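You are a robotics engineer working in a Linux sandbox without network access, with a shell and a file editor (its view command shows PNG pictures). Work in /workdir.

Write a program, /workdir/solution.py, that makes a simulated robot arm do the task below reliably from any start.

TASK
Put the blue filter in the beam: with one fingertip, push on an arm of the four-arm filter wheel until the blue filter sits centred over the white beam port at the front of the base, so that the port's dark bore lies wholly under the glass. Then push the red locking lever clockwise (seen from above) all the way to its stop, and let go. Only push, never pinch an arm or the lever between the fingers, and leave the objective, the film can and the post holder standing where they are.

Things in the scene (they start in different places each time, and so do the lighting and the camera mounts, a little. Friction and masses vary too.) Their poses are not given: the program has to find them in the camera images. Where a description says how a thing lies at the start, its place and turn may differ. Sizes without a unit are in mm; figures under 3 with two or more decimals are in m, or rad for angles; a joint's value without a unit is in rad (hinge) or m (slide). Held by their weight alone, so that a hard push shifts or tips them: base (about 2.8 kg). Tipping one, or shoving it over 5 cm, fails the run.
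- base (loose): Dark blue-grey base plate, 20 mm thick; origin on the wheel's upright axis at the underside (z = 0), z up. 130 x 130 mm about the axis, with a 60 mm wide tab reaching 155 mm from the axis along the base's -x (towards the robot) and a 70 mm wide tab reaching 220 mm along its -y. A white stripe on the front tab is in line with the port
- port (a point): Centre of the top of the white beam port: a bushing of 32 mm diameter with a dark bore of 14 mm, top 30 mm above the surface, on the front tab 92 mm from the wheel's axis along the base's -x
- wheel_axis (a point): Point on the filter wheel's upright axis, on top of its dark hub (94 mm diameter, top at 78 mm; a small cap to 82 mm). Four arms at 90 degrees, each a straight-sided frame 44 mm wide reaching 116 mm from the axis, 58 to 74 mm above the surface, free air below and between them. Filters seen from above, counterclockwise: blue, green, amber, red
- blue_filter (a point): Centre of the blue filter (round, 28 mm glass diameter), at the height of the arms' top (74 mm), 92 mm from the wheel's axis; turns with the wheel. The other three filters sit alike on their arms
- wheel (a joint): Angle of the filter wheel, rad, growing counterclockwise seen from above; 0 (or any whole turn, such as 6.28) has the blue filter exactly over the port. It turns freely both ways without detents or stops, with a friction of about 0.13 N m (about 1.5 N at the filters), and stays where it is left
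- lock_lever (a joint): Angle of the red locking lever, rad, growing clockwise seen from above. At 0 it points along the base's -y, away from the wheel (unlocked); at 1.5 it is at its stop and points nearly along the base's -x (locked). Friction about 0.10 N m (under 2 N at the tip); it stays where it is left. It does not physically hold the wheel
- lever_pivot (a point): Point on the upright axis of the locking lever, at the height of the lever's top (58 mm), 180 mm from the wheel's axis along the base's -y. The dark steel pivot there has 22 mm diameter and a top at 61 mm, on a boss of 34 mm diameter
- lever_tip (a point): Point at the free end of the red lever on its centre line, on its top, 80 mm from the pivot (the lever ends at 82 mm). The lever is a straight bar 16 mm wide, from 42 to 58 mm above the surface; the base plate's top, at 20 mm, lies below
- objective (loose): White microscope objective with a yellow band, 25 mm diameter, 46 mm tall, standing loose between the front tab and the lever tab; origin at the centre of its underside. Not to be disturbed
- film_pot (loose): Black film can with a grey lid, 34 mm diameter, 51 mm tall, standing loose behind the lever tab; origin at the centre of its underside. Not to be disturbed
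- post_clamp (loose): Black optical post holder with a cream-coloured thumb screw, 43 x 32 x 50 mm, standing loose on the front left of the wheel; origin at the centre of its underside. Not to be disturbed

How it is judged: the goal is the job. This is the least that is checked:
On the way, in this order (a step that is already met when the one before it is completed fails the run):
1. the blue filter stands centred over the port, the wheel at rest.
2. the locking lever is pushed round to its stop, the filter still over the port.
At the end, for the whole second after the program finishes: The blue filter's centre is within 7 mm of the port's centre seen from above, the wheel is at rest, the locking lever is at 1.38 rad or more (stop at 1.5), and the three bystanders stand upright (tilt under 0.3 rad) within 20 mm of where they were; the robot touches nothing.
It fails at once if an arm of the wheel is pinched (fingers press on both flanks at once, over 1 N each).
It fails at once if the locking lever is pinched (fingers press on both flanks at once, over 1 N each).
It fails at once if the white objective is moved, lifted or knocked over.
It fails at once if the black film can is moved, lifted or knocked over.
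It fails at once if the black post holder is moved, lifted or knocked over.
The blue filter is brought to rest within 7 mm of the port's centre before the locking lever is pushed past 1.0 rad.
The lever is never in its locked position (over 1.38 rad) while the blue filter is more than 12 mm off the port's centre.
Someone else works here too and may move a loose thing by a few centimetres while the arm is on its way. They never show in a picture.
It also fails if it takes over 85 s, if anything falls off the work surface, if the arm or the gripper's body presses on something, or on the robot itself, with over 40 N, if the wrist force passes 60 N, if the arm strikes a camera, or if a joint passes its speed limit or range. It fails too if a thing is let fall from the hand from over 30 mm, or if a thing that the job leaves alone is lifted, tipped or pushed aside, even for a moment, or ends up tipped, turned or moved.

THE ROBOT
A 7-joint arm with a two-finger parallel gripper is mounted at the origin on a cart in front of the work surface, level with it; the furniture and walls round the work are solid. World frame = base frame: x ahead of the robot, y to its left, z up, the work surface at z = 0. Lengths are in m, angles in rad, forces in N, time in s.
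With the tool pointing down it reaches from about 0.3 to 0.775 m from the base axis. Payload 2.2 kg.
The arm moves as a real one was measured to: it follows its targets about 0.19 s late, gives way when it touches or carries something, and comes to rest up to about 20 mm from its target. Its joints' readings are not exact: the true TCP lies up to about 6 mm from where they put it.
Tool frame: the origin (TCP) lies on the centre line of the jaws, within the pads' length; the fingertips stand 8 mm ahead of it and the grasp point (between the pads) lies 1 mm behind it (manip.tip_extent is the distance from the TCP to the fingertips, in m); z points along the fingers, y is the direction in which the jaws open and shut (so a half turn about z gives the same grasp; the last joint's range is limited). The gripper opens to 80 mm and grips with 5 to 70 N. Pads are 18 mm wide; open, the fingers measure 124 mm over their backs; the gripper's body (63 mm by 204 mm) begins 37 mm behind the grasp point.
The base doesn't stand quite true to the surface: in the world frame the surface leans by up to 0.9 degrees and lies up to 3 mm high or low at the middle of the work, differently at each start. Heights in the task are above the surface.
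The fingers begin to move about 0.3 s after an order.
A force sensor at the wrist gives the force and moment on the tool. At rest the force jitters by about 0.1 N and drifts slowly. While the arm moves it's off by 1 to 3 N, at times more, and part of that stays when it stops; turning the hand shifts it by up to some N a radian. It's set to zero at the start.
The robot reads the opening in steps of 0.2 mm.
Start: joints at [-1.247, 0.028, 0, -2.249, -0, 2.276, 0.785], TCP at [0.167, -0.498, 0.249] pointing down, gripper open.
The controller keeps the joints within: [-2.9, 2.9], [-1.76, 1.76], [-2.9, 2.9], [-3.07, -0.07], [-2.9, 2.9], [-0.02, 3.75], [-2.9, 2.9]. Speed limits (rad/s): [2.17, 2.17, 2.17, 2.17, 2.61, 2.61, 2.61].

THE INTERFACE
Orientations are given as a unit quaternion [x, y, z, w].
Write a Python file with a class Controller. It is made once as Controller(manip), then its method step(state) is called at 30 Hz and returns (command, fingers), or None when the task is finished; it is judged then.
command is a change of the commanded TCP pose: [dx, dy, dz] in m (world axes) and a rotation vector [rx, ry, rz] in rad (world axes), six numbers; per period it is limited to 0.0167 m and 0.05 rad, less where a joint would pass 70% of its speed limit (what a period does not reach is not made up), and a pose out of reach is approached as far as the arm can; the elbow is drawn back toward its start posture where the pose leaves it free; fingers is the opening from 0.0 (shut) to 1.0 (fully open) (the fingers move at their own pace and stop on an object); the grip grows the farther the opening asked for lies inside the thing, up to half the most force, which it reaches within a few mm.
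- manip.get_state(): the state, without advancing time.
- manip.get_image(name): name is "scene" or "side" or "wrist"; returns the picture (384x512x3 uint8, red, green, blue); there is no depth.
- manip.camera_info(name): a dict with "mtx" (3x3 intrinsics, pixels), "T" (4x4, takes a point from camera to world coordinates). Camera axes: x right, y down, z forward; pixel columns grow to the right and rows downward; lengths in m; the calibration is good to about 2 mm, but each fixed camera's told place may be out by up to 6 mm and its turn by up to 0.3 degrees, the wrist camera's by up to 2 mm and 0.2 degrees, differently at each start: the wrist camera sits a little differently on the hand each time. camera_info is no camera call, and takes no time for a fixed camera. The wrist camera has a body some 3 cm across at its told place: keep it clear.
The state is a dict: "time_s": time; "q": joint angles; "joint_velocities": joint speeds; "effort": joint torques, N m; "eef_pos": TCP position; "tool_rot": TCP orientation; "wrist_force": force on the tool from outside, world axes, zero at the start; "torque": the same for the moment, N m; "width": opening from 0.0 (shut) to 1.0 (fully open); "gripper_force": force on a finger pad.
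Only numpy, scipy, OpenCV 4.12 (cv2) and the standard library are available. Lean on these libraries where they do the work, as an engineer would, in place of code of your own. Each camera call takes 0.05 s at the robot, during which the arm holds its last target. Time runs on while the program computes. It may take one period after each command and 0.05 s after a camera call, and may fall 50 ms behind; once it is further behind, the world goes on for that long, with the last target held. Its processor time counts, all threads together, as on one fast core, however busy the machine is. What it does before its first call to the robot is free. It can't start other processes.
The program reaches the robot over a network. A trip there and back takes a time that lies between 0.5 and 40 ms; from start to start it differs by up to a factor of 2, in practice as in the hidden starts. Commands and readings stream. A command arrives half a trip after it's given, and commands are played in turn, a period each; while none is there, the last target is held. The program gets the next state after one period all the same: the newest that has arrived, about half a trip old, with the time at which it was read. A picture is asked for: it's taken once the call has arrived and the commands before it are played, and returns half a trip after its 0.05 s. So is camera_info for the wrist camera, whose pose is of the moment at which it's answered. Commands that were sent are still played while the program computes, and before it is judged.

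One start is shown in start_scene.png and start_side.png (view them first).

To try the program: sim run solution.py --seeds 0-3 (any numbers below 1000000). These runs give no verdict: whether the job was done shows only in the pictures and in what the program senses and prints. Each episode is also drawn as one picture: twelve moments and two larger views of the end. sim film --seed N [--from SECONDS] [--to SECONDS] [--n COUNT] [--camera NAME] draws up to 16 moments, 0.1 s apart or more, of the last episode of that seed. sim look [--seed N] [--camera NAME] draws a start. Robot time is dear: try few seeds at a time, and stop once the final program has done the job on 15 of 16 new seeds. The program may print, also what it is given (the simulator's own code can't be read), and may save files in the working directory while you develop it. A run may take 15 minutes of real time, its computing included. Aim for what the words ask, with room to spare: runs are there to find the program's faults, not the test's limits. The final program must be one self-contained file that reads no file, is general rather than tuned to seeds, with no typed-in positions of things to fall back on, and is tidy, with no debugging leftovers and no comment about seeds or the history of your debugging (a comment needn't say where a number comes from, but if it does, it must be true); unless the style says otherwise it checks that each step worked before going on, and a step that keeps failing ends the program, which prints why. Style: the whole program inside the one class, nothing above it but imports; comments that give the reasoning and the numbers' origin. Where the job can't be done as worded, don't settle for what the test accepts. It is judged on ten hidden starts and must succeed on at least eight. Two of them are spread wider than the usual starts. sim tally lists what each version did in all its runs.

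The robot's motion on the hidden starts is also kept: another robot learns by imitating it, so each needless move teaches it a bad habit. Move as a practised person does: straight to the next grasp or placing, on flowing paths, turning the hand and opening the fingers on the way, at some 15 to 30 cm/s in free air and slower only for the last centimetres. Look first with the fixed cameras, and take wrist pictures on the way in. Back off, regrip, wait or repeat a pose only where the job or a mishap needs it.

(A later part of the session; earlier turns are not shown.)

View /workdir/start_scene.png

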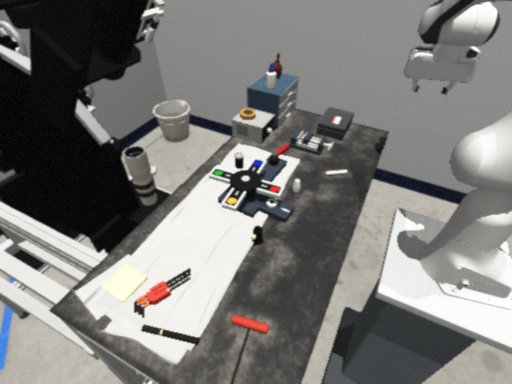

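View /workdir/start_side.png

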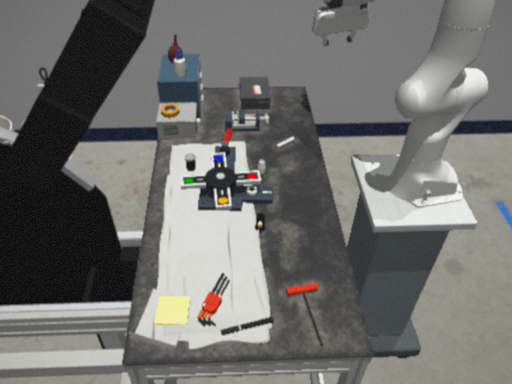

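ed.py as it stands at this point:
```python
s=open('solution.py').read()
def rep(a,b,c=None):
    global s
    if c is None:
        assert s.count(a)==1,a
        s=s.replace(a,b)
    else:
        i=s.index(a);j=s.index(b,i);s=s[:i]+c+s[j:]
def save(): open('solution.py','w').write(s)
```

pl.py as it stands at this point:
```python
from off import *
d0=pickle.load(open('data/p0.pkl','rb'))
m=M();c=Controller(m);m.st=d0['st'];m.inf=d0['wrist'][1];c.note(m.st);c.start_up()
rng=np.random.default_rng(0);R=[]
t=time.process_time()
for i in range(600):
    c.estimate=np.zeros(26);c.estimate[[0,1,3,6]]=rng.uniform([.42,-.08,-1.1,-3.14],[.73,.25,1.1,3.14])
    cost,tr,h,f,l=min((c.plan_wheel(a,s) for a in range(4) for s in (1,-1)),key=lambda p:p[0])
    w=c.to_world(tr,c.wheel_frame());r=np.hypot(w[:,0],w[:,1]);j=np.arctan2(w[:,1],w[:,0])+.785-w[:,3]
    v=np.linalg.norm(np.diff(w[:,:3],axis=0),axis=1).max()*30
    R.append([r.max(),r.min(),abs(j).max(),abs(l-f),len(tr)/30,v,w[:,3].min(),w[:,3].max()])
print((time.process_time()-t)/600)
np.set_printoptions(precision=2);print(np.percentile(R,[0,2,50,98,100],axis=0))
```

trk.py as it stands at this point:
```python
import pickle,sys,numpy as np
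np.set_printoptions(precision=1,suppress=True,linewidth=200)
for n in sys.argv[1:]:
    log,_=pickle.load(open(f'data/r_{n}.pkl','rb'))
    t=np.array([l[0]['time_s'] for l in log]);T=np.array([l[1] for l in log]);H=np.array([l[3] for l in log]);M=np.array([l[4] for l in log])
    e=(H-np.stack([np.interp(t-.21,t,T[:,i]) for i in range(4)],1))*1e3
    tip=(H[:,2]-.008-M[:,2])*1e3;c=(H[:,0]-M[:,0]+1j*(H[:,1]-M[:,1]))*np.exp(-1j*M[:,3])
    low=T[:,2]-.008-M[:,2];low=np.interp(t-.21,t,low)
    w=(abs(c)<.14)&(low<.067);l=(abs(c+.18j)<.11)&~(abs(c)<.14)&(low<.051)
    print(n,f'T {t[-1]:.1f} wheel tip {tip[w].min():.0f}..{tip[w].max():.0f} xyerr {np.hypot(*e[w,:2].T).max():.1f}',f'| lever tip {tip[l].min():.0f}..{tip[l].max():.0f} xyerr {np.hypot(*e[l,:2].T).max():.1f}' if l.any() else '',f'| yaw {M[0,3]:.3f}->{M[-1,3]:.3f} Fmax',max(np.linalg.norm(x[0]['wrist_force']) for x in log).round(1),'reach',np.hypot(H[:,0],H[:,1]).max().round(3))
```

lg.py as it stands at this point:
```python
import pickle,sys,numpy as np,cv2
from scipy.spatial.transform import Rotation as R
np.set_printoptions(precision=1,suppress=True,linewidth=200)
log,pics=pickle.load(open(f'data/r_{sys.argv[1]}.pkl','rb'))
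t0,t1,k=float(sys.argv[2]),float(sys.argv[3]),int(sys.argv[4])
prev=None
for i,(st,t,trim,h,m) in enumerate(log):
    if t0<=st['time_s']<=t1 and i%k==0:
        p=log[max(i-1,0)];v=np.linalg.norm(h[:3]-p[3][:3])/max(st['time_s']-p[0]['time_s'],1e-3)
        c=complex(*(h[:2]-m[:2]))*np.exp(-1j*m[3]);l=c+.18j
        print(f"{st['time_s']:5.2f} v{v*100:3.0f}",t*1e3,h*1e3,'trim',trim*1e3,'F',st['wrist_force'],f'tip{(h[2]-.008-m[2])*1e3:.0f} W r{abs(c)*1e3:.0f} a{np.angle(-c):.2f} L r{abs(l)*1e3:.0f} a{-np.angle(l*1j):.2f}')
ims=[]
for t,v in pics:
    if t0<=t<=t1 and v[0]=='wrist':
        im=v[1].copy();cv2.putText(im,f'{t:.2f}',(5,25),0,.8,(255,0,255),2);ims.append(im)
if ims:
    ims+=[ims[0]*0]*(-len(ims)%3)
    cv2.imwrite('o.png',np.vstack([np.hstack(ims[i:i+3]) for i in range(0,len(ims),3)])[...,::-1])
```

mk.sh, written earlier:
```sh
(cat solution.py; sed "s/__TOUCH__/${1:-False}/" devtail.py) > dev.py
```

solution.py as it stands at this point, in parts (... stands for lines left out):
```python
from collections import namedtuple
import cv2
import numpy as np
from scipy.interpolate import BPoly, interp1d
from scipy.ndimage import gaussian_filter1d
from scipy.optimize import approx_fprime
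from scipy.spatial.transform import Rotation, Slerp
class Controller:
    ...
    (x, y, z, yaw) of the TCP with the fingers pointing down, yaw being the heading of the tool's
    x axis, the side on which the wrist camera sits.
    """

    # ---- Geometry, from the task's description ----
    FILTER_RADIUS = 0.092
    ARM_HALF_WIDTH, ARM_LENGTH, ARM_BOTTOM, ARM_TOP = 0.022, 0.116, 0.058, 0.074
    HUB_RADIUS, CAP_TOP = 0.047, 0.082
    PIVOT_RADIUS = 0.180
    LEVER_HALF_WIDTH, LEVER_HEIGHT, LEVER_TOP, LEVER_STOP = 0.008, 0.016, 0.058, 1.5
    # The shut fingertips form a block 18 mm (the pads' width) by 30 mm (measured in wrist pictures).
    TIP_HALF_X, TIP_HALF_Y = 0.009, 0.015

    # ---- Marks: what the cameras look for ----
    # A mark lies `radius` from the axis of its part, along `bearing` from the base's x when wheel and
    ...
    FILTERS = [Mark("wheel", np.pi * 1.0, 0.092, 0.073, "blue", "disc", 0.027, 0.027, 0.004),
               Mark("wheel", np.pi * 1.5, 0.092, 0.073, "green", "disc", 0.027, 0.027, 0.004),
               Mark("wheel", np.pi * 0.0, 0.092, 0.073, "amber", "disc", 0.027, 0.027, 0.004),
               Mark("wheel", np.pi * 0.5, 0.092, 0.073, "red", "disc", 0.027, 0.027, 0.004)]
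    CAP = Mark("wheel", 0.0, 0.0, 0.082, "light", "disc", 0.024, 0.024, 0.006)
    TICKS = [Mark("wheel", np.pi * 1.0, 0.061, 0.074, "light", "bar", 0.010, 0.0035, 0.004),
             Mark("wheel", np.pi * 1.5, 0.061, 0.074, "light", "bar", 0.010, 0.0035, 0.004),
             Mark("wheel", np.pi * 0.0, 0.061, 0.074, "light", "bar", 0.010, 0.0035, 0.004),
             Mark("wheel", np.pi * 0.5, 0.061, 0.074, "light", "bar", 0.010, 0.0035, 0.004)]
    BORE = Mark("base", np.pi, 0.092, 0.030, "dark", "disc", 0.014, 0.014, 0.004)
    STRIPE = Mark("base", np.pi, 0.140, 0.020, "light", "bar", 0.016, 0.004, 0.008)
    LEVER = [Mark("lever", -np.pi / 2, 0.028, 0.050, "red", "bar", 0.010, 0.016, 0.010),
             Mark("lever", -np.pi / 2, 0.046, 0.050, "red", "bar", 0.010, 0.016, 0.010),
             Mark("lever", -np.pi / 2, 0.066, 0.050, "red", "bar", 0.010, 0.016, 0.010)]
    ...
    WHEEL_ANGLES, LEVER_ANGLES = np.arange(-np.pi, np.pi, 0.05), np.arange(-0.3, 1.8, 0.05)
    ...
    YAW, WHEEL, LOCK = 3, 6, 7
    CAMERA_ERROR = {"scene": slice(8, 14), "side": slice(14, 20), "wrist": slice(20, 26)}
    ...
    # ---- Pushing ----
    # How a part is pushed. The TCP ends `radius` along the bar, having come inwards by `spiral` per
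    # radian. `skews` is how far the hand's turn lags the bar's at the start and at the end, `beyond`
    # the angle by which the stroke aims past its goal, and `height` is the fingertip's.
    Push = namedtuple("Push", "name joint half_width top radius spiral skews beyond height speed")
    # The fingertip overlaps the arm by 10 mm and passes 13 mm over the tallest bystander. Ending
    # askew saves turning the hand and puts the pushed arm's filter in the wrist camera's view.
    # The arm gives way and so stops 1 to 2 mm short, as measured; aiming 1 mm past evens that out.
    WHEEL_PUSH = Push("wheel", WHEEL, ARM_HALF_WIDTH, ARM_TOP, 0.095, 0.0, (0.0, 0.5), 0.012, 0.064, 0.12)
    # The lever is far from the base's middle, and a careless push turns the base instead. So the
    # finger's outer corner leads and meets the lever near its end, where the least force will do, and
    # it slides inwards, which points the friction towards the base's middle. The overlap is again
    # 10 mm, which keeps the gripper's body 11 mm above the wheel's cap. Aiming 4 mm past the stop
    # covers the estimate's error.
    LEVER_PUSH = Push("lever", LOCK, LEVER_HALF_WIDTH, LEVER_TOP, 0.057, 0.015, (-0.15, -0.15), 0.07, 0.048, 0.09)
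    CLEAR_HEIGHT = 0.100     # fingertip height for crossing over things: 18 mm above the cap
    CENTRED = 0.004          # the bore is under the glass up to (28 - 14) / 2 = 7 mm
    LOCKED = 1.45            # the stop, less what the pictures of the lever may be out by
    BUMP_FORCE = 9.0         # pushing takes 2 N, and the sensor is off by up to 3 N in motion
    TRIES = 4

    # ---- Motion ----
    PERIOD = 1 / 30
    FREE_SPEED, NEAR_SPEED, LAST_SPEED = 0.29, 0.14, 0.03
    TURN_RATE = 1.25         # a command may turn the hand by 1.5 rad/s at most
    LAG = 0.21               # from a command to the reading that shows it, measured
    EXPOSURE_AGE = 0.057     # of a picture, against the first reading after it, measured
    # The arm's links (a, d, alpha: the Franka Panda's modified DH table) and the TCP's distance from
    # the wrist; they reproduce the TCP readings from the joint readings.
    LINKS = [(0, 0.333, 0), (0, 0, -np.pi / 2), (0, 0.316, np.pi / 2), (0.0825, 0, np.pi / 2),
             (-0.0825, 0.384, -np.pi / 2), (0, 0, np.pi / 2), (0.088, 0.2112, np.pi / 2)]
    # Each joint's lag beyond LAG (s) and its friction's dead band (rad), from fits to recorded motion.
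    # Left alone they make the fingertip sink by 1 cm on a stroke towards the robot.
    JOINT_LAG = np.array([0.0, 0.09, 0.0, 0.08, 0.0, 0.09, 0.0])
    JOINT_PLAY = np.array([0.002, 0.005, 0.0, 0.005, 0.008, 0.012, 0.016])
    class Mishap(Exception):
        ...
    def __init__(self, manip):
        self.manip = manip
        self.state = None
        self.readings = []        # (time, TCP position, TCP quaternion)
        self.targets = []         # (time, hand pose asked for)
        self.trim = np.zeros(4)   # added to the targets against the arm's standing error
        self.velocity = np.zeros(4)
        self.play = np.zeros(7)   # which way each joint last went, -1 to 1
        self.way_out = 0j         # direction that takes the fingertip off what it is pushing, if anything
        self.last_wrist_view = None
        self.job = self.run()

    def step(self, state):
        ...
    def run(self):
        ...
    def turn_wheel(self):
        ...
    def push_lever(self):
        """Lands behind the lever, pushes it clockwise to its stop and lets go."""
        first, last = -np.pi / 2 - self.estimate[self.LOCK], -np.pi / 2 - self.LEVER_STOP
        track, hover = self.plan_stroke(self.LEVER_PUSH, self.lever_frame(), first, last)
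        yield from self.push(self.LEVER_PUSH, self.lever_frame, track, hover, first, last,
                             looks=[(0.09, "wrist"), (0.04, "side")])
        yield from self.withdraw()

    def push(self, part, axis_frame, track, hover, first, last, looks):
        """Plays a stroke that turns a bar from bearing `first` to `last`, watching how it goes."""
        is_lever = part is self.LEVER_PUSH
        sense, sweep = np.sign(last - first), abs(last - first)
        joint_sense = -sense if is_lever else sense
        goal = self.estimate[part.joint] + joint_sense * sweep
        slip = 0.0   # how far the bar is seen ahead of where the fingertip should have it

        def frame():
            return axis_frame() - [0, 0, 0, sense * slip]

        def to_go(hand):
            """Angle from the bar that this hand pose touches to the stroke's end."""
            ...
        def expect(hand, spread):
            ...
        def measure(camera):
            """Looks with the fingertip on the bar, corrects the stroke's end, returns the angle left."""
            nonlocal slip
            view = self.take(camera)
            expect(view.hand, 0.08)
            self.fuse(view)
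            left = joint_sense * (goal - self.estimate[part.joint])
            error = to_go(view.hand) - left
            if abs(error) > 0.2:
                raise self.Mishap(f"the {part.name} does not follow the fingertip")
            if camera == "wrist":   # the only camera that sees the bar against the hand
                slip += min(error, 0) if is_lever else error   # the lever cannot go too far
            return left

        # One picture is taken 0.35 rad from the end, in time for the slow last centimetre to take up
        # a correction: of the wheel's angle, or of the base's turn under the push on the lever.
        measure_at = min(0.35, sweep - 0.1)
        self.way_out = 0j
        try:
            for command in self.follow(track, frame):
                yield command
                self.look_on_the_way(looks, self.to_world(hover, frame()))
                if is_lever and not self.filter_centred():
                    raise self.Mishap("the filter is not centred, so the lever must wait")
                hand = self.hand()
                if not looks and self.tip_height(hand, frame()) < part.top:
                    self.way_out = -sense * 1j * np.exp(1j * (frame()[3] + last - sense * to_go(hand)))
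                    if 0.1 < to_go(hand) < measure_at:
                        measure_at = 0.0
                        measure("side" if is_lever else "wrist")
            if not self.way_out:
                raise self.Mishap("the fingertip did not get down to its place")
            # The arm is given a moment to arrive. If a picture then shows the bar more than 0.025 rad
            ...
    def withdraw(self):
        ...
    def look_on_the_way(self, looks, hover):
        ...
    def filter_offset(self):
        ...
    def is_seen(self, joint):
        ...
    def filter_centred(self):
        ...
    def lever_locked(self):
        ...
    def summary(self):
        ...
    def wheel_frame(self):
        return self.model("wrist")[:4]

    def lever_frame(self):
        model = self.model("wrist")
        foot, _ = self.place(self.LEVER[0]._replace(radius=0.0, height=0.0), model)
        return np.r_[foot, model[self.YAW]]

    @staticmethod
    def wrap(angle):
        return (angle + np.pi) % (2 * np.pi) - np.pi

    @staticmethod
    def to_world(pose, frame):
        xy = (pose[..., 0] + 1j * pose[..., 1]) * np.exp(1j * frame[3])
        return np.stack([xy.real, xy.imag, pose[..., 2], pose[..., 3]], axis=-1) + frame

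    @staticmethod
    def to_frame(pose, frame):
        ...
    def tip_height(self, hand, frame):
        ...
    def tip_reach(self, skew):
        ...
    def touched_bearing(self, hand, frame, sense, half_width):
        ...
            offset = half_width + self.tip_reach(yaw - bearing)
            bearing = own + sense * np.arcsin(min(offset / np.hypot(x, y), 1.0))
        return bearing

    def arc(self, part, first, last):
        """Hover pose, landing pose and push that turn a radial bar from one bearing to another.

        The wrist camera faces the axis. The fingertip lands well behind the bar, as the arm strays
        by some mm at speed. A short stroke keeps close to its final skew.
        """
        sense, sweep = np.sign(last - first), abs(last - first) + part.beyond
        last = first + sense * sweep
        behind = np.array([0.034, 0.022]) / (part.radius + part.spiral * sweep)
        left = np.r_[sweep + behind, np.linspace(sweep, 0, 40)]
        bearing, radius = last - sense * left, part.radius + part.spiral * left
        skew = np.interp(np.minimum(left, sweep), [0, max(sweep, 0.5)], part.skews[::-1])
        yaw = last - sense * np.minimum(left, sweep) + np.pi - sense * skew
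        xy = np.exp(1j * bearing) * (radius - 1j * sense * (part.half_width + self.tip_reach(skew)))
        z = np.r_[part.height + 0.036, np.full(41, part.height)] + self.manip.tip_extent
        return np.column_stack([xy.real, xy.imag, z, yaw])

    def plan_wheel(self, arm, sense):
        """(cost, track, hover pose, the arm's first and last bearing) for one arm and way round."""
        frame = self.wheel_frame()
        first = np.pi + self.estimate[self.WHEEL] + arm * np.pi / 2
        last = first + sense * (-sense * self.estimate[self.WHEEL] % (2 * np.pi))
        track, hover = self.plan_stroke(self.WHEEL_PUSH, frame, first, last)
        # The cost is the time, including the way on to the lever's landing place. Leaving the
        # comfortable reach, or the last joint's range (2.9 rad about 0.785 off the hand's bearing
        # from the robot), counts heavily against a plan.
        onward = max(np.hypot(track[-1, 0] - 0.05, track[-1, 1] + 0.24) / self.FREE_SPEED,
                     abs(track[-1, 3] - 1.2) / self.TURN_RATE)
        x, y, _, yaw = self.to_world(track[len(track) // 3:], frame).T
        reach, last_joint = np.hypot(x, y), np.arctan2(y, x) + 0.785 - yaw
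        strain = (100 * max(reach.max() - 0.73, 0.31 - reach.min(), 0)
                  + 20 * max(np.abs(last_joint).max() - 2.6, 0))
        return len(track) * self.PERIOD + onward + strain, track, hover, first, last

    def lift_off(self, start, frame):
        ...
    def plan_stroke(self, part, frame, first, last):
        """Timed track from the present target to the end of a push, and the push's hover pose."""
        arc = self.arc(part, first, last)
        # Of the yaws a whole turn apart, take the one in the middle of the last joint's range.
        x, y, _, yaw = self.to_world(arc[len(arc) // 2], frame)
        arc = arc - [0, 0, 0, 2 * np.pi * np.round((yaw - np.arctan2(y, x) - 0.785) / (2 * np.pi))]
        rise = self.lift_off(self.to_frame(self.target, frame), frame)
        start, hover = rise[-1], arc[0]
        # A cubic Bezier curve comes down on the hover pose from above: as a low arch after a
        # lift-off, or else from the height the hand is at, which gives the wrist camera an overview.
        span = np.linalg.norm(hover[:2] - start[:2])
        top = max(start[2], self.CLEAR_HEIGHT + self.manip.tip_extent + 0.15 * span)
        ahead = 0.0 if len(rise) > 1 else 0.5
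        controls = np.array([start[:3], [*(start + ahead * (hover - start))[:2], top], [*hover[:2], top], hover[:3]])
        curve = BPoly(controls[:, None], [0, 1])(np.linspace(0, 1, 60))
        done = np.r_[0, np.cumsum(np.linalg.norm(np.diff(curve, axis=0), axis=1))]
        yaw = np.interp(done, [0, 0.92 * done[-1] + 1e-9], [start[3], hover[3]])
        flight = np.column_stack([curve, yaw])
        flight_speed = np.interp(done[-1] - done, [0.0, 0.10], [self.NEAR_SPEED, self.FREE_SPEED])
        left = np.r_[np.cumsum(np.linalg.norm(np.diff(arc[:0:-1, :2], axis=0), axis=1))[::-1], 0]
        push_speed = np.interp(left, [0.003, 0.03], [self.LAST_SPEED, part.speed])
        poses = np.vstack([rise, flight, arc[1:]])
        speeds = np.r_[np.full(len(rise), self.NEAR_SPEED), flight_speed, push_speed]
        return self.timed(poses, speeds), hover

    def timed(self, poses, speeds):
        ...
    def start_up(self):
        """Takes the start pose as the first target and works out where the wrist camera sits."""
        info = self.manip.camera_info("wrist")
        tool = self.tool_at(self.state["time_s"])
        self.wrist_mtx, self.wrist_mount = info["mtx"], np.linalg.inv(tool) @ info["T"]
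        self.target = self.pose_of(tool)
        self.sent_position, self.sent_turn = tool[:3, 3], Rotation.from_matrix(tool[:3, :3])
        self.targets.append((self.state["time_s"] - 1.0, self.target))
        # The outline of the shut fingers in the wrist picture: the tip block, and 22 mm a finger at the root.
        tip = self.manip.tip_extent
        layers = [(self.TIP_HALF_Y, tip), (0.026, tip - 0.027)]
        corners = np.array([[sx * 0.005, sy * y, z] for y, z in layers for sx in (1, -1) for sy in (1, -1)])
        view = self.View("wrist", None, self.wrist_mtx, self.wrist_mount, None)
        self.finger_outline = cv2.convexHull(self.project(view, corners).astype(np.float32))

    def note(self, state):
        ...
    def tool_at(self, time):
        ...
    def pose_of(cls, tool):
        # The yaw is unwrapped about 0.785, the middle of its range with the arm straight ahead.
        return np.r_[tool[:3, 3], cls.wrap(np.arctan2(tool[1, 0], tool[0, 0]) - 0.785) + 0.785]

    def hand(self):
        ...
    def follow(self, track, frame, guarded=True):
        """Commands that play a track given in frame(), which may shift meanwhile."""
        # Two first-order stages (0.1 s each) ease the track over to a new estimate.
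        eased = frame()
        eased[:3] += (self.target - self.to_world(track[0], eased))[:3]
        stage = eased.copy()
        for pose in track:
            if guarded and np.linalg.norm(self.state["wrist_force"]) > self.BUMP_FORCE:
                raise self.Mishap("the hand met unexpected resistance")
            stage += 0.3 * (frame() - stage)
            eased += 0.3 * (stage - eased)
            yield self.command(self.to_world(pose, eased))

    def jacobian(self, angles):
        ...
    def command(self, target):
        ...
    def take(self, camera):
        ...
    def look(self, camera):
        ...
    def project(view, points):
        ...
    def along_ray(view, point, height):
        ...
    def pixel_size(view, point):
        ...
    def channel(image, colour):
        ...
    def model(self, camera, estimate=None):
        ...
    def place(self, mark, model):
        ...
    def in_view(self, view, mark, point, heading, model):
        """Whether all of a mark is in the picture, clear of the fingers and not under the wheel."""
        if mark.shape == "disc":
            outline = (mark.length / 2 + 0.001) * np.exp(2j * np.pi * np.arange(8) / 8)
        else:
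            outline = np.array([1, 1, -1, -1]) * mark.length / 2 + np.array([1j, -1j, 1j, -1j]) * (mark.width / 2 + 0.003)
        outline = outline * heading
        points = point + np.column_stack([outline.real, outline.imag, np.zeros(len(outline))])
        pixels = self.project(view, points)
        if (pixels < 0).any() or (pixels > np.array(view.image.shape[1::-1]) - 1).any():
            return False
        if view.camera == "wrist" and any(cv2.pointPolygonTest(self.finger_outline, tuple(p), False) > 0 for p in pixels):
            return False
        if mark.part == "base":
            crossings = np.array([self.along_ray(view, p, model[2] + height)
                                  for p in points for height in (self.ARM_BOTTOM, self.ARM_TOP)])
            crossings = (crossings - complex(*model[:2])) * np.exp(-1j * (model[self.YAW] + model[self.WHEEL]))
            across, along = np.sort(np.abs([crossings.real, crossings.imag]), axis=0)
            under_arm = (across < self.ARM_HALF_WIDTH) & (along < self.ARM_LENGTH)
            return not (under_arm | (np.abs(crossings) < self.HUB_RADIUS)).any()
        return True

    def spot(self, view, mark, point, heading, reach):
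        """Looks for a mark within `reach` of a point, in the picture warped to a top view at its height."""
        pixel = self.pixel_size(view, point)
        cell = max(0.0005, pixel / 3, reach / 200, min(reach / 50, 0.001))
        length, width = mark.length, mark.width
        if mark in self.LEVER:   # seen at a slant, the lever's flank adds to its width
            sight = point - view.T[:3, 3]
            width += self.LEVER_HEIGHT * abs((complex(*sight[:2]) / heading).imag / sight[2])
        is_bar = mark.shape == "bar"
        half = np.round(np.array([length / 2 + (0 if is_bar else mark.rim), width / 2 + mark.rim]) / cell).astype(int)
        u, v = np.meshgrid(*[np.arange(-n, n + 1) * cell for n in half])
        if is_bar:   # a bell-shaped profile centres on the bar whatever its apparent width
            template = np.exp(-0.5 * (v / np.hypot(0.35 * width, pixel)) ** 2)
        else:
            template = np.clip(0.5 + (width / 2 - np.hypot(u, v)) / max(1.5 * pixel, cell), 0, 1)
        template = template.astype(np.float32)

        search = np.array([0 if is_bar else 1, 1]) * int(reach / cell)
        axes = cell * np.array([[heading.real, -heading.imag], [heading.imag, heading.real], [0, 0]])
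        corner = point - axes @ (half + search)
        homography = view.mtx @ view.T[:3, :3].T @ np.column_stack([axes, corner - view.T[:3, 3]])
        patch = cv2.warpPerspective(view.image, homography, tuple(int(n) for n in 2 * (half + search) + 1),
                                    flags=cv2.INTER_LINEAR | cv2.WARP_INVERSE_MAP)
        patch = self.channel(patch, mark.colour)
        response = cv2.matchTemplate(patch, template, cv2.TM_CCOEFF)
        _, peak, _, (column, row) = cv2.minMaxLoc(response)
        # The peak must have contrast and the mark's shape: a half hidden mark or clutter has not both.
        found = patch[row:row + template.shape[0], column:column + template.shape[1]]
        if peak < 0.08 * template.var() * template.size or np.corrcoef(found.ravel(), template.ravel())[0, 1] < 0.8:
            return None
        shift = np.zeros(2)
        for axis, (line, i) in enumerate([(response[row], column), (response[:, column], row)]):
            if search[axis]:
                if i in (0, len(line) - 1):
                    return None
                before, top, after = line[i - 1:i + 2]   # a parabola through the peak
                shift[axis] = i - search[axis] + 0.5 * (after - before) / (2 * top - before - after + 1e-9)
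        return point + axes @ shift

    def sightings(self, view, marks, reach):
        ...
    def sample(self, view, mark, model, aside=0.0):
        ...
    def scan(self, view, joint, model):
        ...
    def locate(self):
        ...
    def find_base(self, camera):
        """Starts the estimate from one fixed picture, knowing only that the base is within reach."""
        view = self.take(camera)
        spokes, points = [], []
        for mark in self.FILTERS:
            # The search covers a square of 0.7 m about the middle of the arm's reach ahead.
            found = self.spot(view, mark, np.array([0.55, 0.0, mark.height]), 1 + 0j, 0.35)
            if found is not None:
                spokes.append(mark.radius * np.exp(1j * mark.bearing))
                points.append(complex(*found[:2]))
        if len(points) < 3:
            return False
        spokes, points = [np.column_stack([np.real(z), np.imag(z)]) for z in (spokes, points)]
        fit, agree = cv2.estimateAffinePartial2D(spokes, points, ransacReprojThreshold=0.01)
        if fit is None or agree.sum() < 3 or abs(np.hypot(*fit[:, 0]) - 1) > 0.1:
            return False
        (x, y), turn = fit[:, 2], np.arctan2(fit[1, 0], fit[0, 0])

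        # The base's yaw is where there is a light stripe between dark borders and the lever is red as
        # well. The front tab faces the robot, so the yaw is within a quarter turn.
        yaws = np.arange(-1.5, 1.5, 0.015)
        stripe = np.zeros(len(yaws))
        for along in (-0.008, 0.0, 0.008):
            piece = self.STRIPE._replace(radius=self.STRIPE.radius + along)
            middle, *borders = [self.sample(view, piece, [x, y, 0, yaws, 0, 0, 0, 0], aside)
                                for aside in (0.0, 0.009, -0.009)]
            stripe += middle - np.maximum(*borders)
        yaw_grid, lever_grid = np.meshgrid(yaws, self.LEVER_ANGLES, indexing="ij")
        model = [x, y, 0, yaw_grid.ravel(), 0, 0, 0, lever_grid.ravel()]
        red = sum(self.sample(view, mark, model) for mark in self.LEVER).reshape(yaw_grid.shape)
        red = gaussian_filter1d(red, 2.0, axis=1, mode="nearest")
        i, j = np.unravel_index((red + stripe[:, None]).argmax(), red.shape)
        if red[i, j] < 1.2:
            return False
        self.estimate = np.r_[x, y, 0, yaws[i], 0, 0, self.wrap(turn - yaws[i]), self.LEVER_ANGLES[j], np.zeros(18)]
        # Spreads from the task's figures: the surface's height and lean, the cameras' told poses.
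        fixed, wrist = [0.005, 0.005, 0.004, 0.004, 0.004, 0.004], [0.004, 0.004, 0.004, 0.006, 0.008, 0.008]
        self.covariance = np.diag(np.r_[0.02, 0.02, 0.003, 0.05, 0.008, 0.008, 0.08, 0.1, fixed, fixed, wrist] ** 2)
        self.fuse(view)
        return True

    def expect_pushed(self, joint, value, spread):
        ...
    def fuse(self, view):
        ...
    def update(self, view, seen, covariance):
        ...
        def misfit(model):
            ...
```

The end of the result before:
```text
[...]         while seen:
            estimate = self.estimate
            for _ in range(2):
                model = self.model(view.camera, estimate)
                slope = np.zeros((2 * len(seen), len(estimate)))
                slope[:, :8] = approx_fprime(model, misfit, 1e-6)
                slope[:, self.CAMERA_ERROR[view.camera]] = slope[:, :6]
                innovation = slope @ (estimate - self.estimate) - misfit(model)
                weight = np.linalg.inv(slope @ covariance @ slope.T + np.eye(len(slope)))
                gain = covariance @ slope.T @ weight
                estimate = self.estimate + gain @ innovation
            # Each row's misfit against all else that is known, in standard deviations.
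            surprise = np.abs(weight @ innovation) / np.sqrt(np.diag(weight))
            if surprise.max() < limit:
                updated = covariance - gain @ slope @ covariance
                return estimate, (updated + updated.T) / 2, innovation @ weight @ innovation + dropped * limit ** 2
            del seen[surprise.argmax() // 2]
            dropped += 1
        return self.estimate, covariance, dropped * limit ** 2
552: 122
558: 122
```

```bash
cd /workdir; python3 - <<'E'
from ed import *
rep("    HUB_RADIUS, CAP_TOP = 0.047, 0.082\n","    HUB_RADIUS = 0.047\n")
rep("    BUMP_FORCE = 9.0         # pushing takes 2 N, and the sensor is off by up to 3 N in motion\n",
"    BUMP_FORCE = 9.0         # a sudden change; pushing takes 2 N, and meeting the stop some 5 N more\n    MOST_FORCE = 25.0        # of any kind; well under the 60 N that the wrist may bear\n")
rep("        self.last_wrist_view = None\n","        self.usual_force = np.zeros(3)\n        self.last_wrist_view = None\n")
rep('''            if guarded and np.linalg.norm(self.state["wrist_force"]) > self.BUMP_FORCE:
''','''            # The sensor's zero wanders as the hand turns, so a bump is told against the last second.
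            force = self.state["wrist_force"]
            self.usual_force += self.PERIOD * (force - self.usual_force)
            if guarded and (np.linalg.norm(force - self.usual_force) > self.BUMP_FORCE
                            or np.linalg.norm(force) > self.MOST_FORCE):
''')
rep('''        first, last = -np.pi / 2 - self.estimate[self.LOCK], -np.pi / 2 - self.LEVER_STOP
''','''        first, last = self.lever_bearings()
''')
rep('''        goal = self.estimate[part.joint] + joint_sense * sweep
''','''        goal = self.LEVER_STOP if is_lever else self.estimate[self.WHEEL] + sense * sweep
''')
rep('''    @staticmethod
    def wrap(angle):''','''    def lever_bearings(self):
        """The lever's bearing now and at its stop. Even a last touch starts short of the stop."""
        return -np.pi / 2 - min(self.estimate[self.LOCK], self.LOCKED), -np.pi / 2 - self.LEVER_STOP

    @staticmethod
    def wrap(angle):''')
rep('''        onward = max(np.hypot(track''','''        x, y, _, yaw = self.to_world(track[len''','''        lever_hover = self.arc(self.LEVER_PUSH, *self.lever_bearings())[0] - [0, self.PIVOT_RADIUS, 0, 0]
        way_on = lever_hover - track[-1]
        onward = max(np.linalg.norm(way_on[:2]) / self.FREE_SPEED, abs(way_on[3]) / self.TURN_RATE)
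''')
rep('''        # The outline of the shut fingers in the wrist picture: the tip block, and 22 mm a finger at the root.
''','''        # The outline of the shut fingers, which widen above the tip block, matched to the wrist picture.
''')
rep("if mark in self.LEVER:   #",'if mark.part == "lever":   #')
rep('''            outline = np.array([1, 1, -1, -1]) * mark.length / 2 + np.array([1j, -1j, 1j, -1j]) * (mark.width / 2 + 0.003)
''','''            corner = complex(mark.length / 2, mark.width / 2 + 0.003)
            outline = np.array([corner, -corner, corner.conjugate(), -corner.conjugate()])
''')
rep('''        if view.camera == "wrist" and any(cv2.pointPolygonTest(self.finger_outline, tuple(p), False) > 0 for p in pixels):
''','''        if view.camera == "wrist" and any(cv2.pointPolygonTest(self.finger_outline, tuple(pixel), False) > 0
                                          for pixel in pixels):
''')
rep("a square of 0.7 m about","a square of 0.84 m about")
rep("1 + 0j, 0.35)","1 + 0j, 0.42)")
rep("# The arm gives way and so stops 1 to 2 mm short","# The robot gives way and so stops 1 to 2 mm short")
rep("The fingertip lands well behind the bar, as the arm strays","The fingertip lands well behind the bar, as the robot strays")
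rep("# The arm is given a moment to arrive.","# The hand is given a moment to arrive.")
rep('''        # The arm's links''','''        # x''') if False else None
rep('''    # The arm's links (a, d, alpha: the Franka Panda's modified DH table) and the TCP's distance from
    # the wrist; they reproduce the TCP readings from the joint readings.''','''    # The robot's links (a, d, alpha): the Franka Panda's modified DH table, the last d reaching the TCP.
    # They reproduce the TCP readings from the joint readings.''')
rep('''        # The yaw is unwrapped about 0.785, the middle of its range with the arm straight ahead.
        return np.r_[tool[:3, 3], cls.wrap(np.arctan2(tool[1, 0], tool[0, 0]) - 0.785) + 0.785]''','''        yaw = np.arctan2(tool[1, 0], tool[0, 0])
        return np.r_[tool[:3, 3], cls.wrap(yaw - cls.MIDDLE_YAW) + cls.MIDDLE_YAW]''')
rep('''    LAG = 0.21 ''','''    MIDDLE_YAW = 0.785       # the hand's yaw, less its bearing from the robot, with the last joint at 0
    LAG = 0.21 ''')
rep('''        # comfortable reach, or the last joint's range (2.9 rad about 0.785 off the hand's bearing
        # from the robot), counts heavily against a plan.''','''        # comfortable part of the reach (0.3 to 0.775 m) or of the last joint's range (2.9 rad either
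        # way) counts heavily against a plan.''')
rep("np.arctan2(y, x) + 0.785 - yaw","np.arctan2(y, x) + self.MIDDLE_YAW - yaw")
rep("np.round((yaw - np.arctan2(y, x) - 0.785) / (2 * np.pi))]","np.round((yaw - np.arctan2(y, x) - self.MIDDLE_YAW) / (2 * np.pi))]")
rep('''        behind = np.array([0.034, 0.022]) / (part.radius + part.spiral * sweep)
''','''        # The hover pose is 34 mm behind the bar, about midway between two of the wheel's arms, and
        # 36 mm above the landing pose, which is 22 mm behind it.
        behind = np.array([0.034, 0.022]) / (part.radius + part.spiral * sweep)
''')
save()
E
awk 'length>120{print FNR": "length}' solution.py; python3 off.py | grep -c FAIL; python3 pl.py; sim run solution.py --seeds 100-107
```

```text
0
0.005423910561666667
[[ 0.52  0.27  0.78  0.01  3.47  0.18 -1.76 -0.37]
 [ 0.52  0.3   0.78  0.11  3.7   0.22 -1.48  0.12]
 [ 0.62  0.42  1.21  1.61  5.23  0.29 -1.24  1.51]
 [ 0.77  0.5   2.51  3.39  7.23  0.29 -1.24  3.09]
 [ 0.8   0.51  2.65  3.84  7.9   0.29 -1.24  3.71]]
seed 100: ran (11.41 s)
  peaks (forces smoothed over 0.04 s; joint_speed as a share of its limit): {'wrist_N': 6.14, 'joint_speed': 0.48}
  printed:
    Done: blue filter 0.5 mm from the port's centre, lever at 1.49 rad.
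seed 101: ran (12.77 s)
  peaks (forces smoothed over 0.04 s; joint_speed as a share of its limit): {'wrist_N': 6.0, 'joint_speed': 0.49}
  printed:
    Done: blue filter 0.9 mm from the port's centre, lever at 1.49 rad.
seed 102: ran (12.97 s, 0.05 s of it while the program computed)
  peaks (forces smoothed over 0.04 s; joint_speed as a share of its limit): {'wrist_N': 8.29, 'joint_speed': 0.52}
  printed:
    Done: blue filter 0.7 mm from the port's centre, lever at 1.49 rad.
seed 103: ran (12.11 s)
  peaks (forces smoothed over 0.04 s; joint_speed as a share of its limit): {'wrist_N': 5.15, 'joint_speed': 0.49}
  printed:
    Done: blue filter 1.5 mm from the port's centre, lever at 1.48 rad.
seed 104: ran (14.21 s)
  peaks (forces smoothed over 0.04 s; joint_speed as a share of its limit): {'wrist_N': 3.42, 'joint_speed': 0.56}
  printed:
    Done: blue filter 1.8 mm from the port's centre, lever at 1.49 rad.
seed 105: ran (14.17 s)
  peaks (forces smoothed over 0.04 s; joint_speed as a share of its limit): {'wrist_N': 5.81, 'joint_speed': 0.55}
  printed:
    Done: blue filter 0.1 mm from the port's centre, lever at 1.49 rad.
seed 106: ran (14.01 s)
  peaks (forces smoothed over 0.04 s; joint_speed as a share of its limit): {'wrist_N': 4.92, 'joint_speed': 0.52}
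  printed:
    Stroke on the lever broken off: the lever does not follow the fingertip.
    Done: blue filter 1.2 mm from the port's centre, lever at 1.48 rad.
seed 107: ran (14.04 s, 0.05 s of it while the program computed)
  peaks (forces smoothed over 0.04 s; joint_speed as a share of its limit): {'wrist_N': 4.26, 'joint_speed': 0.51}
  printed:
    Done: blue filter 2.5 mm from the port's centre, lever at 1.48 rad.
seed 100 drawn, picture: /workdir/pics/film_37_100.png
seed 101 drawn, picture: /workdir/pics/film_37_101.png
seed 102 drawn, picture: /workdir/pics/film_37_102.png
seed 103 drawn, picture: /workdir/pics/film_37_103.png
seed 104 drawn, picture: /workdir/pics/film_37_104.png
seed 105 drawn, picture: /workdir/pics/film_37_105.png
seed 106 drawn, picture: /workdir/pics/film_37_106.png
seed 107 drawn, picture: /workdir/pics/film_37_107.png
8 run
```

```bash
cd /workdir; sh mk.sh; sim run dev.py --seeds 106 | tee out.txt | cut -c1-150; k=$(grep saved out.txt | awk '{print $2}'); python3 trk.py $k; python3 lg.py $k 7 13 3
```

View /workdir/pics/film_37_106.png

```text
seed 106: ran (14.01 s)
  peaks (forces smoothed over 0.04 s; joint_speed as a share of its limit): {'wrist_N': 4.92, 'joint_speed': 0.52}
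  printed:
    Stroke on the lever broken off: the lever does not follow the fingertip.
    Done: blue filter 1.2 mm from the port's centre, lever at 1.48 rad.
     0.07 scene z0.246   579.7    35.7    -0.9  -379.2  -881.7    51.3 sw9 sl53  32ms [2, 2, 3] F0 F1 F2 F3 CAP STR L0 L1 L2
     0.12 side  z0.246   577.3    36.6    -0.6  -378.2  -881.9    44.5 sw7 sl40  28ms [1, 1, 1] F0 F1 F2 F3 CAP STR L0 L1 L2
     2.05 side  z0.228   577.3    36.8    -0.4  -378.1  -881.8    45.7 sw6 sl34  28ms [1, 1, 1] F0 F1 F2 F3 CAP STR L0 L1 L2
     2.64 wrist z0.186   580.5    34.6     4.2  -383.5  -879.3    35.0 sw5 sl33  31ms [0, 0, 2] F1 BOR STR T1
     2.90 wrist z0.146   580.6    36.0     2.1  -384.6  -876.0    25.6 sw3 sl30  35ms [1, 0, 2] F1 BOR STR T0 T1
     4.26 wrist z0.077   579.6    38.2     1.2  -382.5  -318.2    24.4 sw14 sl30  31ms [0, 0, 1] F1 BOR T1
     4.95 wrist z0.075   579.3    37.3     1.9  -382.4    -6.7    24.5 sw18 sl30  30ms [1, 0, 1] F1 T1
     6.08 wrist z0.130   579.1    37.4     1.9  -383.6    -5.1    28.1 sw15 sl27  28ms [0, 0, 0] L0 L1
     6.30 side  z0.112   577.2    37.0    -0.2  -380.7   -10.7    30.2 sw7 sl25  28ms [1, 1, 2] F0 F1 F2 F3 CAP STR L0 L1 L2
     8.26 side  z0.058   581.6    45.5    -0.2  -436.3   -11.8  1600.0 sw6 sl100 MOVED 27ms [88, 1, 1] F0 F1 F2 F3 CAP STR
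     9.28 wrist z0.134   583.0    44.7     1.6  -438.0   -11.7  1152.9 sw6 sl32  25ms [0, 0, 0] L0 L1 L2
     9.34 side  z0.135   581.6    45.5    -0.2  -435.3   -12.7  1147.0 sw5 sl26  24ms [1, 1, 1] F0 F1 F2 F3 CAP STR L0 L1 L2
     9.40 scene z0.134   583.9    44.8    -0.3  -436.1   -12.3  1145.2 sw5 sl23  22ms [1, 1, 1] F0 F1 F2 F3 CAP STR L0 L1 L2
     9.49 wrist z0.132   583.1    44.8     1.7  -438.2   -12.3  1149.8 sw5 sl19  21ms [0, 0, 0] L0 L1 L2
     9.82 side  z0.129   581.6    45.6    -0.2  -434.9   -12.9  1147.5 sw4 sl18  31ms [1, 1, 1] F0 F1 F2 F3 CAP STR L0 L1 L2
    11.01 side  z0.058   581.6    45.5    -0.2  -434.2   -13.1  1261.4 sw4 sl45  21ms [1, 1, 1] F0 F1 F2 F3 CAP STR L2
    11.57 wrist z0.058   584.2    45.7     2.5  -437.9   -13.1  1531.6 sw4 sl64  16ms [0, 0, 0] L0
    12.59 wrist z0.134   584.5    45.1     3.3  -436.8   -13.2  1497.4 sw4 sl29  17ms [0, 0, 1] L0 L1 L2
    12.65 side  z0.135   581.7    45.6    -0.1  -437.8   -13.2  1484.6 sw4 sl24  14ms [1, 0, 2] F0 F1 F2 F3 CAP STR L0 L1 L2
    12.71 scene z0.134   584.1    44.9    -0.3  -438.8   -12.9  1482.0 sw3 sl21  15ms [1, 1, 2] F0 F1 F2 F3 CAP STR L0 L1 L2
    end 12.71
    saved 578_36
seed 106 drawn, picture: /workdir/pics/film_38_106.png
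1 run
578_36 T 12.5 wheel tip 64..69 xyerr 4.4 | lever tip 45..51 xyerr 8.1 | yaw -0.378->-0.438 Fmax 6.0 reach 0.574
 7.03 v  5 [ 503.4 -212.2   57.   977.6] [ 520.1 -214.6   55.8 1020.9] trim [ 0.6 -1.1  6.6 -8.4] F [-0.2 -0.8 -0.1] tip46 W r259 a1.72 L r86 a-0.48
 7.13 v  5 [ 494.9 -209.4   57.   903.1] [ 515.7 -215.3   54.8 1012.4] trim [ 0.3 -1.   7.1 -9.2] F [ 0.2 -0.6 -0.2] tip45 W r261 a1.71 L r86 a-0.43
 7.23 v  7 [ 486.8 -205.6   57.   796.7] [ 509.1 -215.4   55.7  973.8] trim [-0.5 -0.6  7.4 -8.3] F [-0.2 -0.7 -0.5] tip46 W r262 a1.68 L r86 a-0.35
 7.33 v  9 [ 479.2 -200.9   57.   679.4] [ 500.9 -214.    57.4  904.2] trim [-1.4  0.1  7.4 -6.7] F [-0.3 -0.9 -0. ] tip47 W r263 a1.65 L r85 a-0.25
 7.43 v  9 [ 472.3 -195.2   57.   559.1] [ 492.7 -211.5   58.7  809.3] trim [-2.3  1.   7.2 -6.4] F [ 1.8 -2.3 -0.4] tip48 W r264 a1.62 L r84 a-0.15
 7.53 v 10 [ 466.  -188.9   57.   436.3] [ 484.  -207.9   58.9  700.3] trim [-3.1  2.1  6.8 -7.6] F [ 0.7 -3.2 -0.4] tip49 W r263 a1.58 L r83 a-0.04
 7.63 v 10 [ 460.7 -181.9   57.   312. ] [ 475.2 -203.2   58.7  583. ] trim [-3.7  3.4  6.5 -9.6] F [-1.7 -4.5  0.8] tip48 W r262 a1.55 L r82 a0.08
 7.73 v 10 [ 456.3 -174.5   57.   187.1] [ 466.8 -197.3   58.7  460.3] trim [ -3.8   4.8   6.2 -11.7] F [-0.8 -4.9  0.4] tip48 W r260 a1.51 L r81 a0.20
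 7.83 v 10 [ 452.9 -166.9   57.    62.3] [ 459.5 -190.1   58.6  334.6] trim [ -3.6   6.2   6.  -13.6] F [-3.1 -4.6 -0. ] tip48 W r257 a1.47 L r80 a0.33
 7.93 v 10 [ 450.6 -159.3   57.   -59.7] [ 453.5 -181.6   58.5  207.9] trim [ -3.1   7.4   5.7 -15.3] F [-4.  -3.1 -0.2] tip48 W r253 a1.43 L r78 a0.46
 8.03 v 11 [ 449.2 -152.2   57.  -172.9] [ 450.5 -171.2   58.5   81.4] trim [ -2.6   8.3   5.4 -16.5] F [-1.3 -2.3  0.7] tip48 W r245 a1.40 L r74 a0.59
 8.13 v 11 [ 448.7 -146.1   57.  -270.7] [ 449.5 -160.2   58.5  -40.6] trim [ -2.2   8.5   5.2 -17.8] F [-0.8 -1.6  0. ] tip48 W r236 a1.37 L r69 a0.73
 8.29 v  7 [ 448.6 -145.2   57.3 -299.5] [ 448.4 -146.4   58.  -214.2] trim [ -2.1   8.1   4.9 -19.1] F [-1.3 -2.3  0.1] tip48 W r235 a1.40 L r66 a0.66
 8.39 v  4 [ 448.6 -149.7   59.9 -299.5] [ 448.  -141.2   57.8 -275.9] trim [ -2.    7.6   4.8 -22.6] F [-2.5 -1.6  0.2] tip47 W r231 a1.38 L r64 a0.74
 8.49 v  1 [ 448.7 -155.2   66.9 -299.5] [ 448.2 -140.4   57.9 -297.8] trim [ -2.    6.8   4.7 -23.9] F [-0.  -0.5 -0.2] tip48 W r230 a1.38 L r63 a0.75
 8.59 v  4 [ 448.7 -158.1   78.3 -299.5] [ 448.9 -142.1   59.9 -301.5] trim [ -1.9   5.7   4.6 -23.8] F [-0.4 -0.6 -1. ] tip50 W r231 a1.39 L r63 a0.72
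 8.69 v  8 [ 448.7 -158.5   92.  -299.5] [ 449.9 -145.    66.  -306.5] trim [ -2.1   4.1   4.5 -22.8] F [-0.4  0.2 -1.3] tip56 W r233 a1.40 L r64 a0.67
 8.79 v 13 [ 448.7 -158.5  105.9 -299.5] [ 450.  -148.4   77.  -309.2] trim [ -2.4   2.4   4.6 -21.2] F [ 0.2 -0.3 -0.7] tip67 W r236 a1.41 L r65 a0.63
 8.89 v 16 [ 448.7 -158.5  118.4 -299.5] [ 450.3 -151.3   92.  -310.1] trim [ -2.6   0.9   4.4 -19.3] F [-0.5 -0.3 -0.8] tip82 W r238 a1.42 L r66 a0.59
 8.99 v 16 [ 448.7 -158.5  126.6 -299.5] [ 450.9 -153.2  108.5 -309.5] trim [ -3.   -0.2   3.8 -17.4] F [-0.6  0.7  0. ] tip98 W r239 a1.42 L r67 a0.56
 9.09 v 13 [ 448.7 -158.5  129.7 -299.5] [ 451.3 -154.8  123.2 -308.3] trim [ -3.4  -0.9   2.9 -15.8] F [ 0.1 -0.6  0.3] tip113 W r241 a1.43 L r67 a0.53
 9.19 v  7 [ 448.7 -158.5  130.1 -299.5] [ 451.4 -156.8  132.5 -307.1] trim [ -3.9  -1.4   1.7 -14.3] F [0.3 0.1 1.7] tip122 W r242 a1.43 L r69 a0.51
 9.53 v  1 [ 449.9 -161.1  128.5 -285.8] [ 445.5 -159.2  131.6 -306.9] trim [ -3.5  -1.2   1.4 -12.7] F [-0.5 -0.1  0. ] tip122 W r246 a1.42 L r74 a0.54
 9.62 v  0 [ 452.9 -167.   121.6 -253.1] [ 445.4 -159.   131.3 -303.5] trim [ -2.9  -1.1   1.1 -11.1] F [-0.1 -0.2  0.4] tip122 W r246 a1.41 L r74 a0.55
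 9.72 v  4 [ 455.5 -172.   109.4 -209.5] [ 445.8 -160.   129.7 -291.6] trim [ -2.2  -1.2   1.  -10.2] F [-0.5  0.8  0.1] tip120 W r247 a1.42 L r74 a0.53
 9.88 v 13 [ 456.2 -173.5   96.2 -177.1] [ 450.6 -169.9  118.9 -244.3] trim [-1.5 -1.3  0.5 -8.6] F [-0.3 -1.  -0. ] tip109 W r252 a1.46 L r76 a0.39
 9.98 v 13 [ 455.4 -172.2   85.4 -164.4] [ 451.6 -175.5  106.8 -218.6] trim [-0.8 -0.9  0.2 -5.2] F [-0.4 -0.7  0.4] tip97 W r257 a1.47 L r80 a0.33
10.08 v 13 [ 453.9 -169.8   76.5 -162.4] [ 451.6 -177.6   93.5 -192. ] trim [ 0.  -0.2  0.8 -3.1] F [ 0.6 -0.7  0.8] tip84 W r258 a1.48 L r81 a0.31
10.18 v 13 [ 452.2 -167.    68.2 -162.4] [ 450.2 -175.9   80.8 -175.1] trim [ 0.9  0.5  1.7 -1.1] F [-0.4  0.1 -0.1] tip71 W r258 a1.47 L r81 a0.34
10.28 v 10 [ 450.4 -163.4   61.4 -162.4] [ 448.9 -172.2   70.4 -166.6] trim [ 1.9  1.   2.9 -0. ] F [-0.1  0.6 -0.4] tip61 W r255 a1.46 L r79 a0.38
10.38 v  8 [ 448.3 -158.    57.6 -162.4] [ 448.6 -168.    62.5 -160.7] trim [2.6 1.2 4.2 0. ] F [-0.2 -0.9  0.2] tip53 W r252 a1.45 L r77 a0.42
10.48 v  6 [ 446.1 -150.9   56.5 -166.6] [ 448.7 -164.1   57.2 -158.2] trim [ 3.1  1.2  5.1 -0.7] F [-0.3 -0.3  0.3] tip47 W r248 a1.44 L r74 a0.46
10.58 v  5 [ 444.1 -143.4   56.4 -193.2] [ 448.3 -160.    55.  -159.2] trim [ 3.2  1.4  5.8 -1.3] F [-0.6 -0.3  0.1] tip45 W r245 a1.43 L r72 a0.51
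10.68 v  5 [ 443.  -136.4   56.4 -257.4] [ 448.9 -155.3   54.7 -168.6] trim [ 3.   1.9  6.1 -1.2] F [-0.3 -0.6  0.3] tip45 W r241 a1.42 L r69 a0.56
10.78 v  7 [ 442.8 -130.3   56.4 -342.9] [ 449.6 -149.    55.8 -197.3] trim [ 2.2  2.7  6.3 -0. ] F [ 0.4 -0.8  0.3] tip46 W r235 a1.41 L r65 a0.64
10.88 v  9 [ 443.1 -125.4   56.4 -423.5] [ 450.1 -140.3   57.3 -252.6] trim [1.  3.4 6.3 0.9] F [ 0.1 -1.4 -0.4] tip47 W r228 a1.39 L r61 a0.76
11.04 v  5 [ 443.7 -121.5   56.4 -489.8] [ 448.5 -129.8   57.5 -368.8] trim [-0.1  3.8  6.  -0.7] F [-1.  -2.5  0.4] tip48 W r221 a1.35 L r60 a0.94
11.14 v  3 [ 444.3 -118.5   56.4 -541.3] [ 448.  -125.8   57.7 -421.1] trim [-1.   4.2  5.8 -5.5] F [-0.6 -1.7 -0.3] tip48 W r218 a1.34 L r59 a1.00
11.24 v  2 [ 444.8 -116.7   56.4 -573.2] [ 447.6 -123.1   57.6 -475.6] trim [-1.8  4.5  5.6 -7.7] F [-0.5 -1.4  0. ] tip48 W r216 a1.33 L r59 a1.05
11.34 v  2 [ 444.9 -116.    56.4 -585. ] [ 447.2 -120.7   57.6 -526.9] trim [-2.4  4.8  5.4 -9.5] F [-1.1 -2.4 -0.2] tip48 W r214 a1.32 L r60 a1.09
11.44 v  1 [ 445.  -115.9   56.4 -586.7] [ 446.8 -118.9   57.6 -562.8] trim [ -2.8   5.1   5.2 -11.1] F [-1.4 -2.8  0.4] tip48 W r213 a1.31 L r60 a1.12
11.60 v  0 [ 444.7 -116.7   56.7 -586.7] [ 446.3 -118.8   57.7 -589.1] trim [ -3.1   5.6   5.  -11.3] F [-0.2 -2.9 -0.4] tip47 W r215 a1.31 L r62 a1.11
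11.70 v  0 [ 442.9 -120.8   59.3 -586.7] [ 446.2 -118.8   57.7 -594.4] trim [ -3.3   6.1   4.7 -10.1] F [-0.4 -2.6  0.3] tip47 W r215 a1.31 L r62 a1.11
11.80 v  1 [ 440.7 -125.9   66.3 -586.7] [ 445.9 -118.7   57.9 -594.6] trim [-3.5  6.6  4.5 -8.7] F [ 0.7 -2.1 -0.9] tip47 W r215 a1.31 L r62 a1.11
11.90 v  2 [ 439.6 -128.5   77.7 -586.7] [ 444.8 -118.6   59.  -595. ] trim [-3.8  6.6  4.4 -7.2] F [-0.2  0.1 -0.7] tip48 W r215 a1.31 L r63 a1.11
12.00 v  7 [ 439.4 -129.    91.4 -586.7] [ 443.4 -118.6   63.9 -590.5] trim [-4.2  5.6  4.6 -6.2] F [-1.   0.4 -0.6] tip53 W r216 a1.30 L r65 a1.11
12.10 v 13 [ 439.4 -129.   105.3 -586.7] [ 443.1 -119.5   75.  -587.2] trim [-4.8  4.1  4.9 -5.9] F [-0.8 -0.6 -0.5] tip65 W r217 a1.30 L r65 a1.10
12.20 v 17 [ 439.4 -129.   117.9 -586.7] [ 443.9 -121.2   91.  -585.7] trim [-5.5  2.6  4.9 -6. ] F [-0.3  0.5  0.1] tip80 W r218 a1.31 L r64 a1.07
12.30 v 17 [ 439.4 -129.   126.5 -586.7] [ 444.2 -122.9  108.4 -583.2] trim [-6.4  1.4  4.3 -6.5] F [-0.   0.  -0.6] tip98 W r219 a1.32 L r64 a1.04
12.40 v 14 [ 439.4 -129.   129.8 -586.7] [ 443.3 -124.6  123.6 -582.4] trim [-7.2  0.6  3.2 -7.2] F [-0.1  0.3  1. ] tip113 W r221 a1.32 L r65 a1.02
12.50 v  7 [ 439.4 -129.   130.3 -586.7] [ 441.2 -126.2  132.9 -582.9] trim [-7.6 -0.   1.9 -8. ] F [-0.1 -0.1  1. ] tip122 W r224 a1.31 L r67 a1.00
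```

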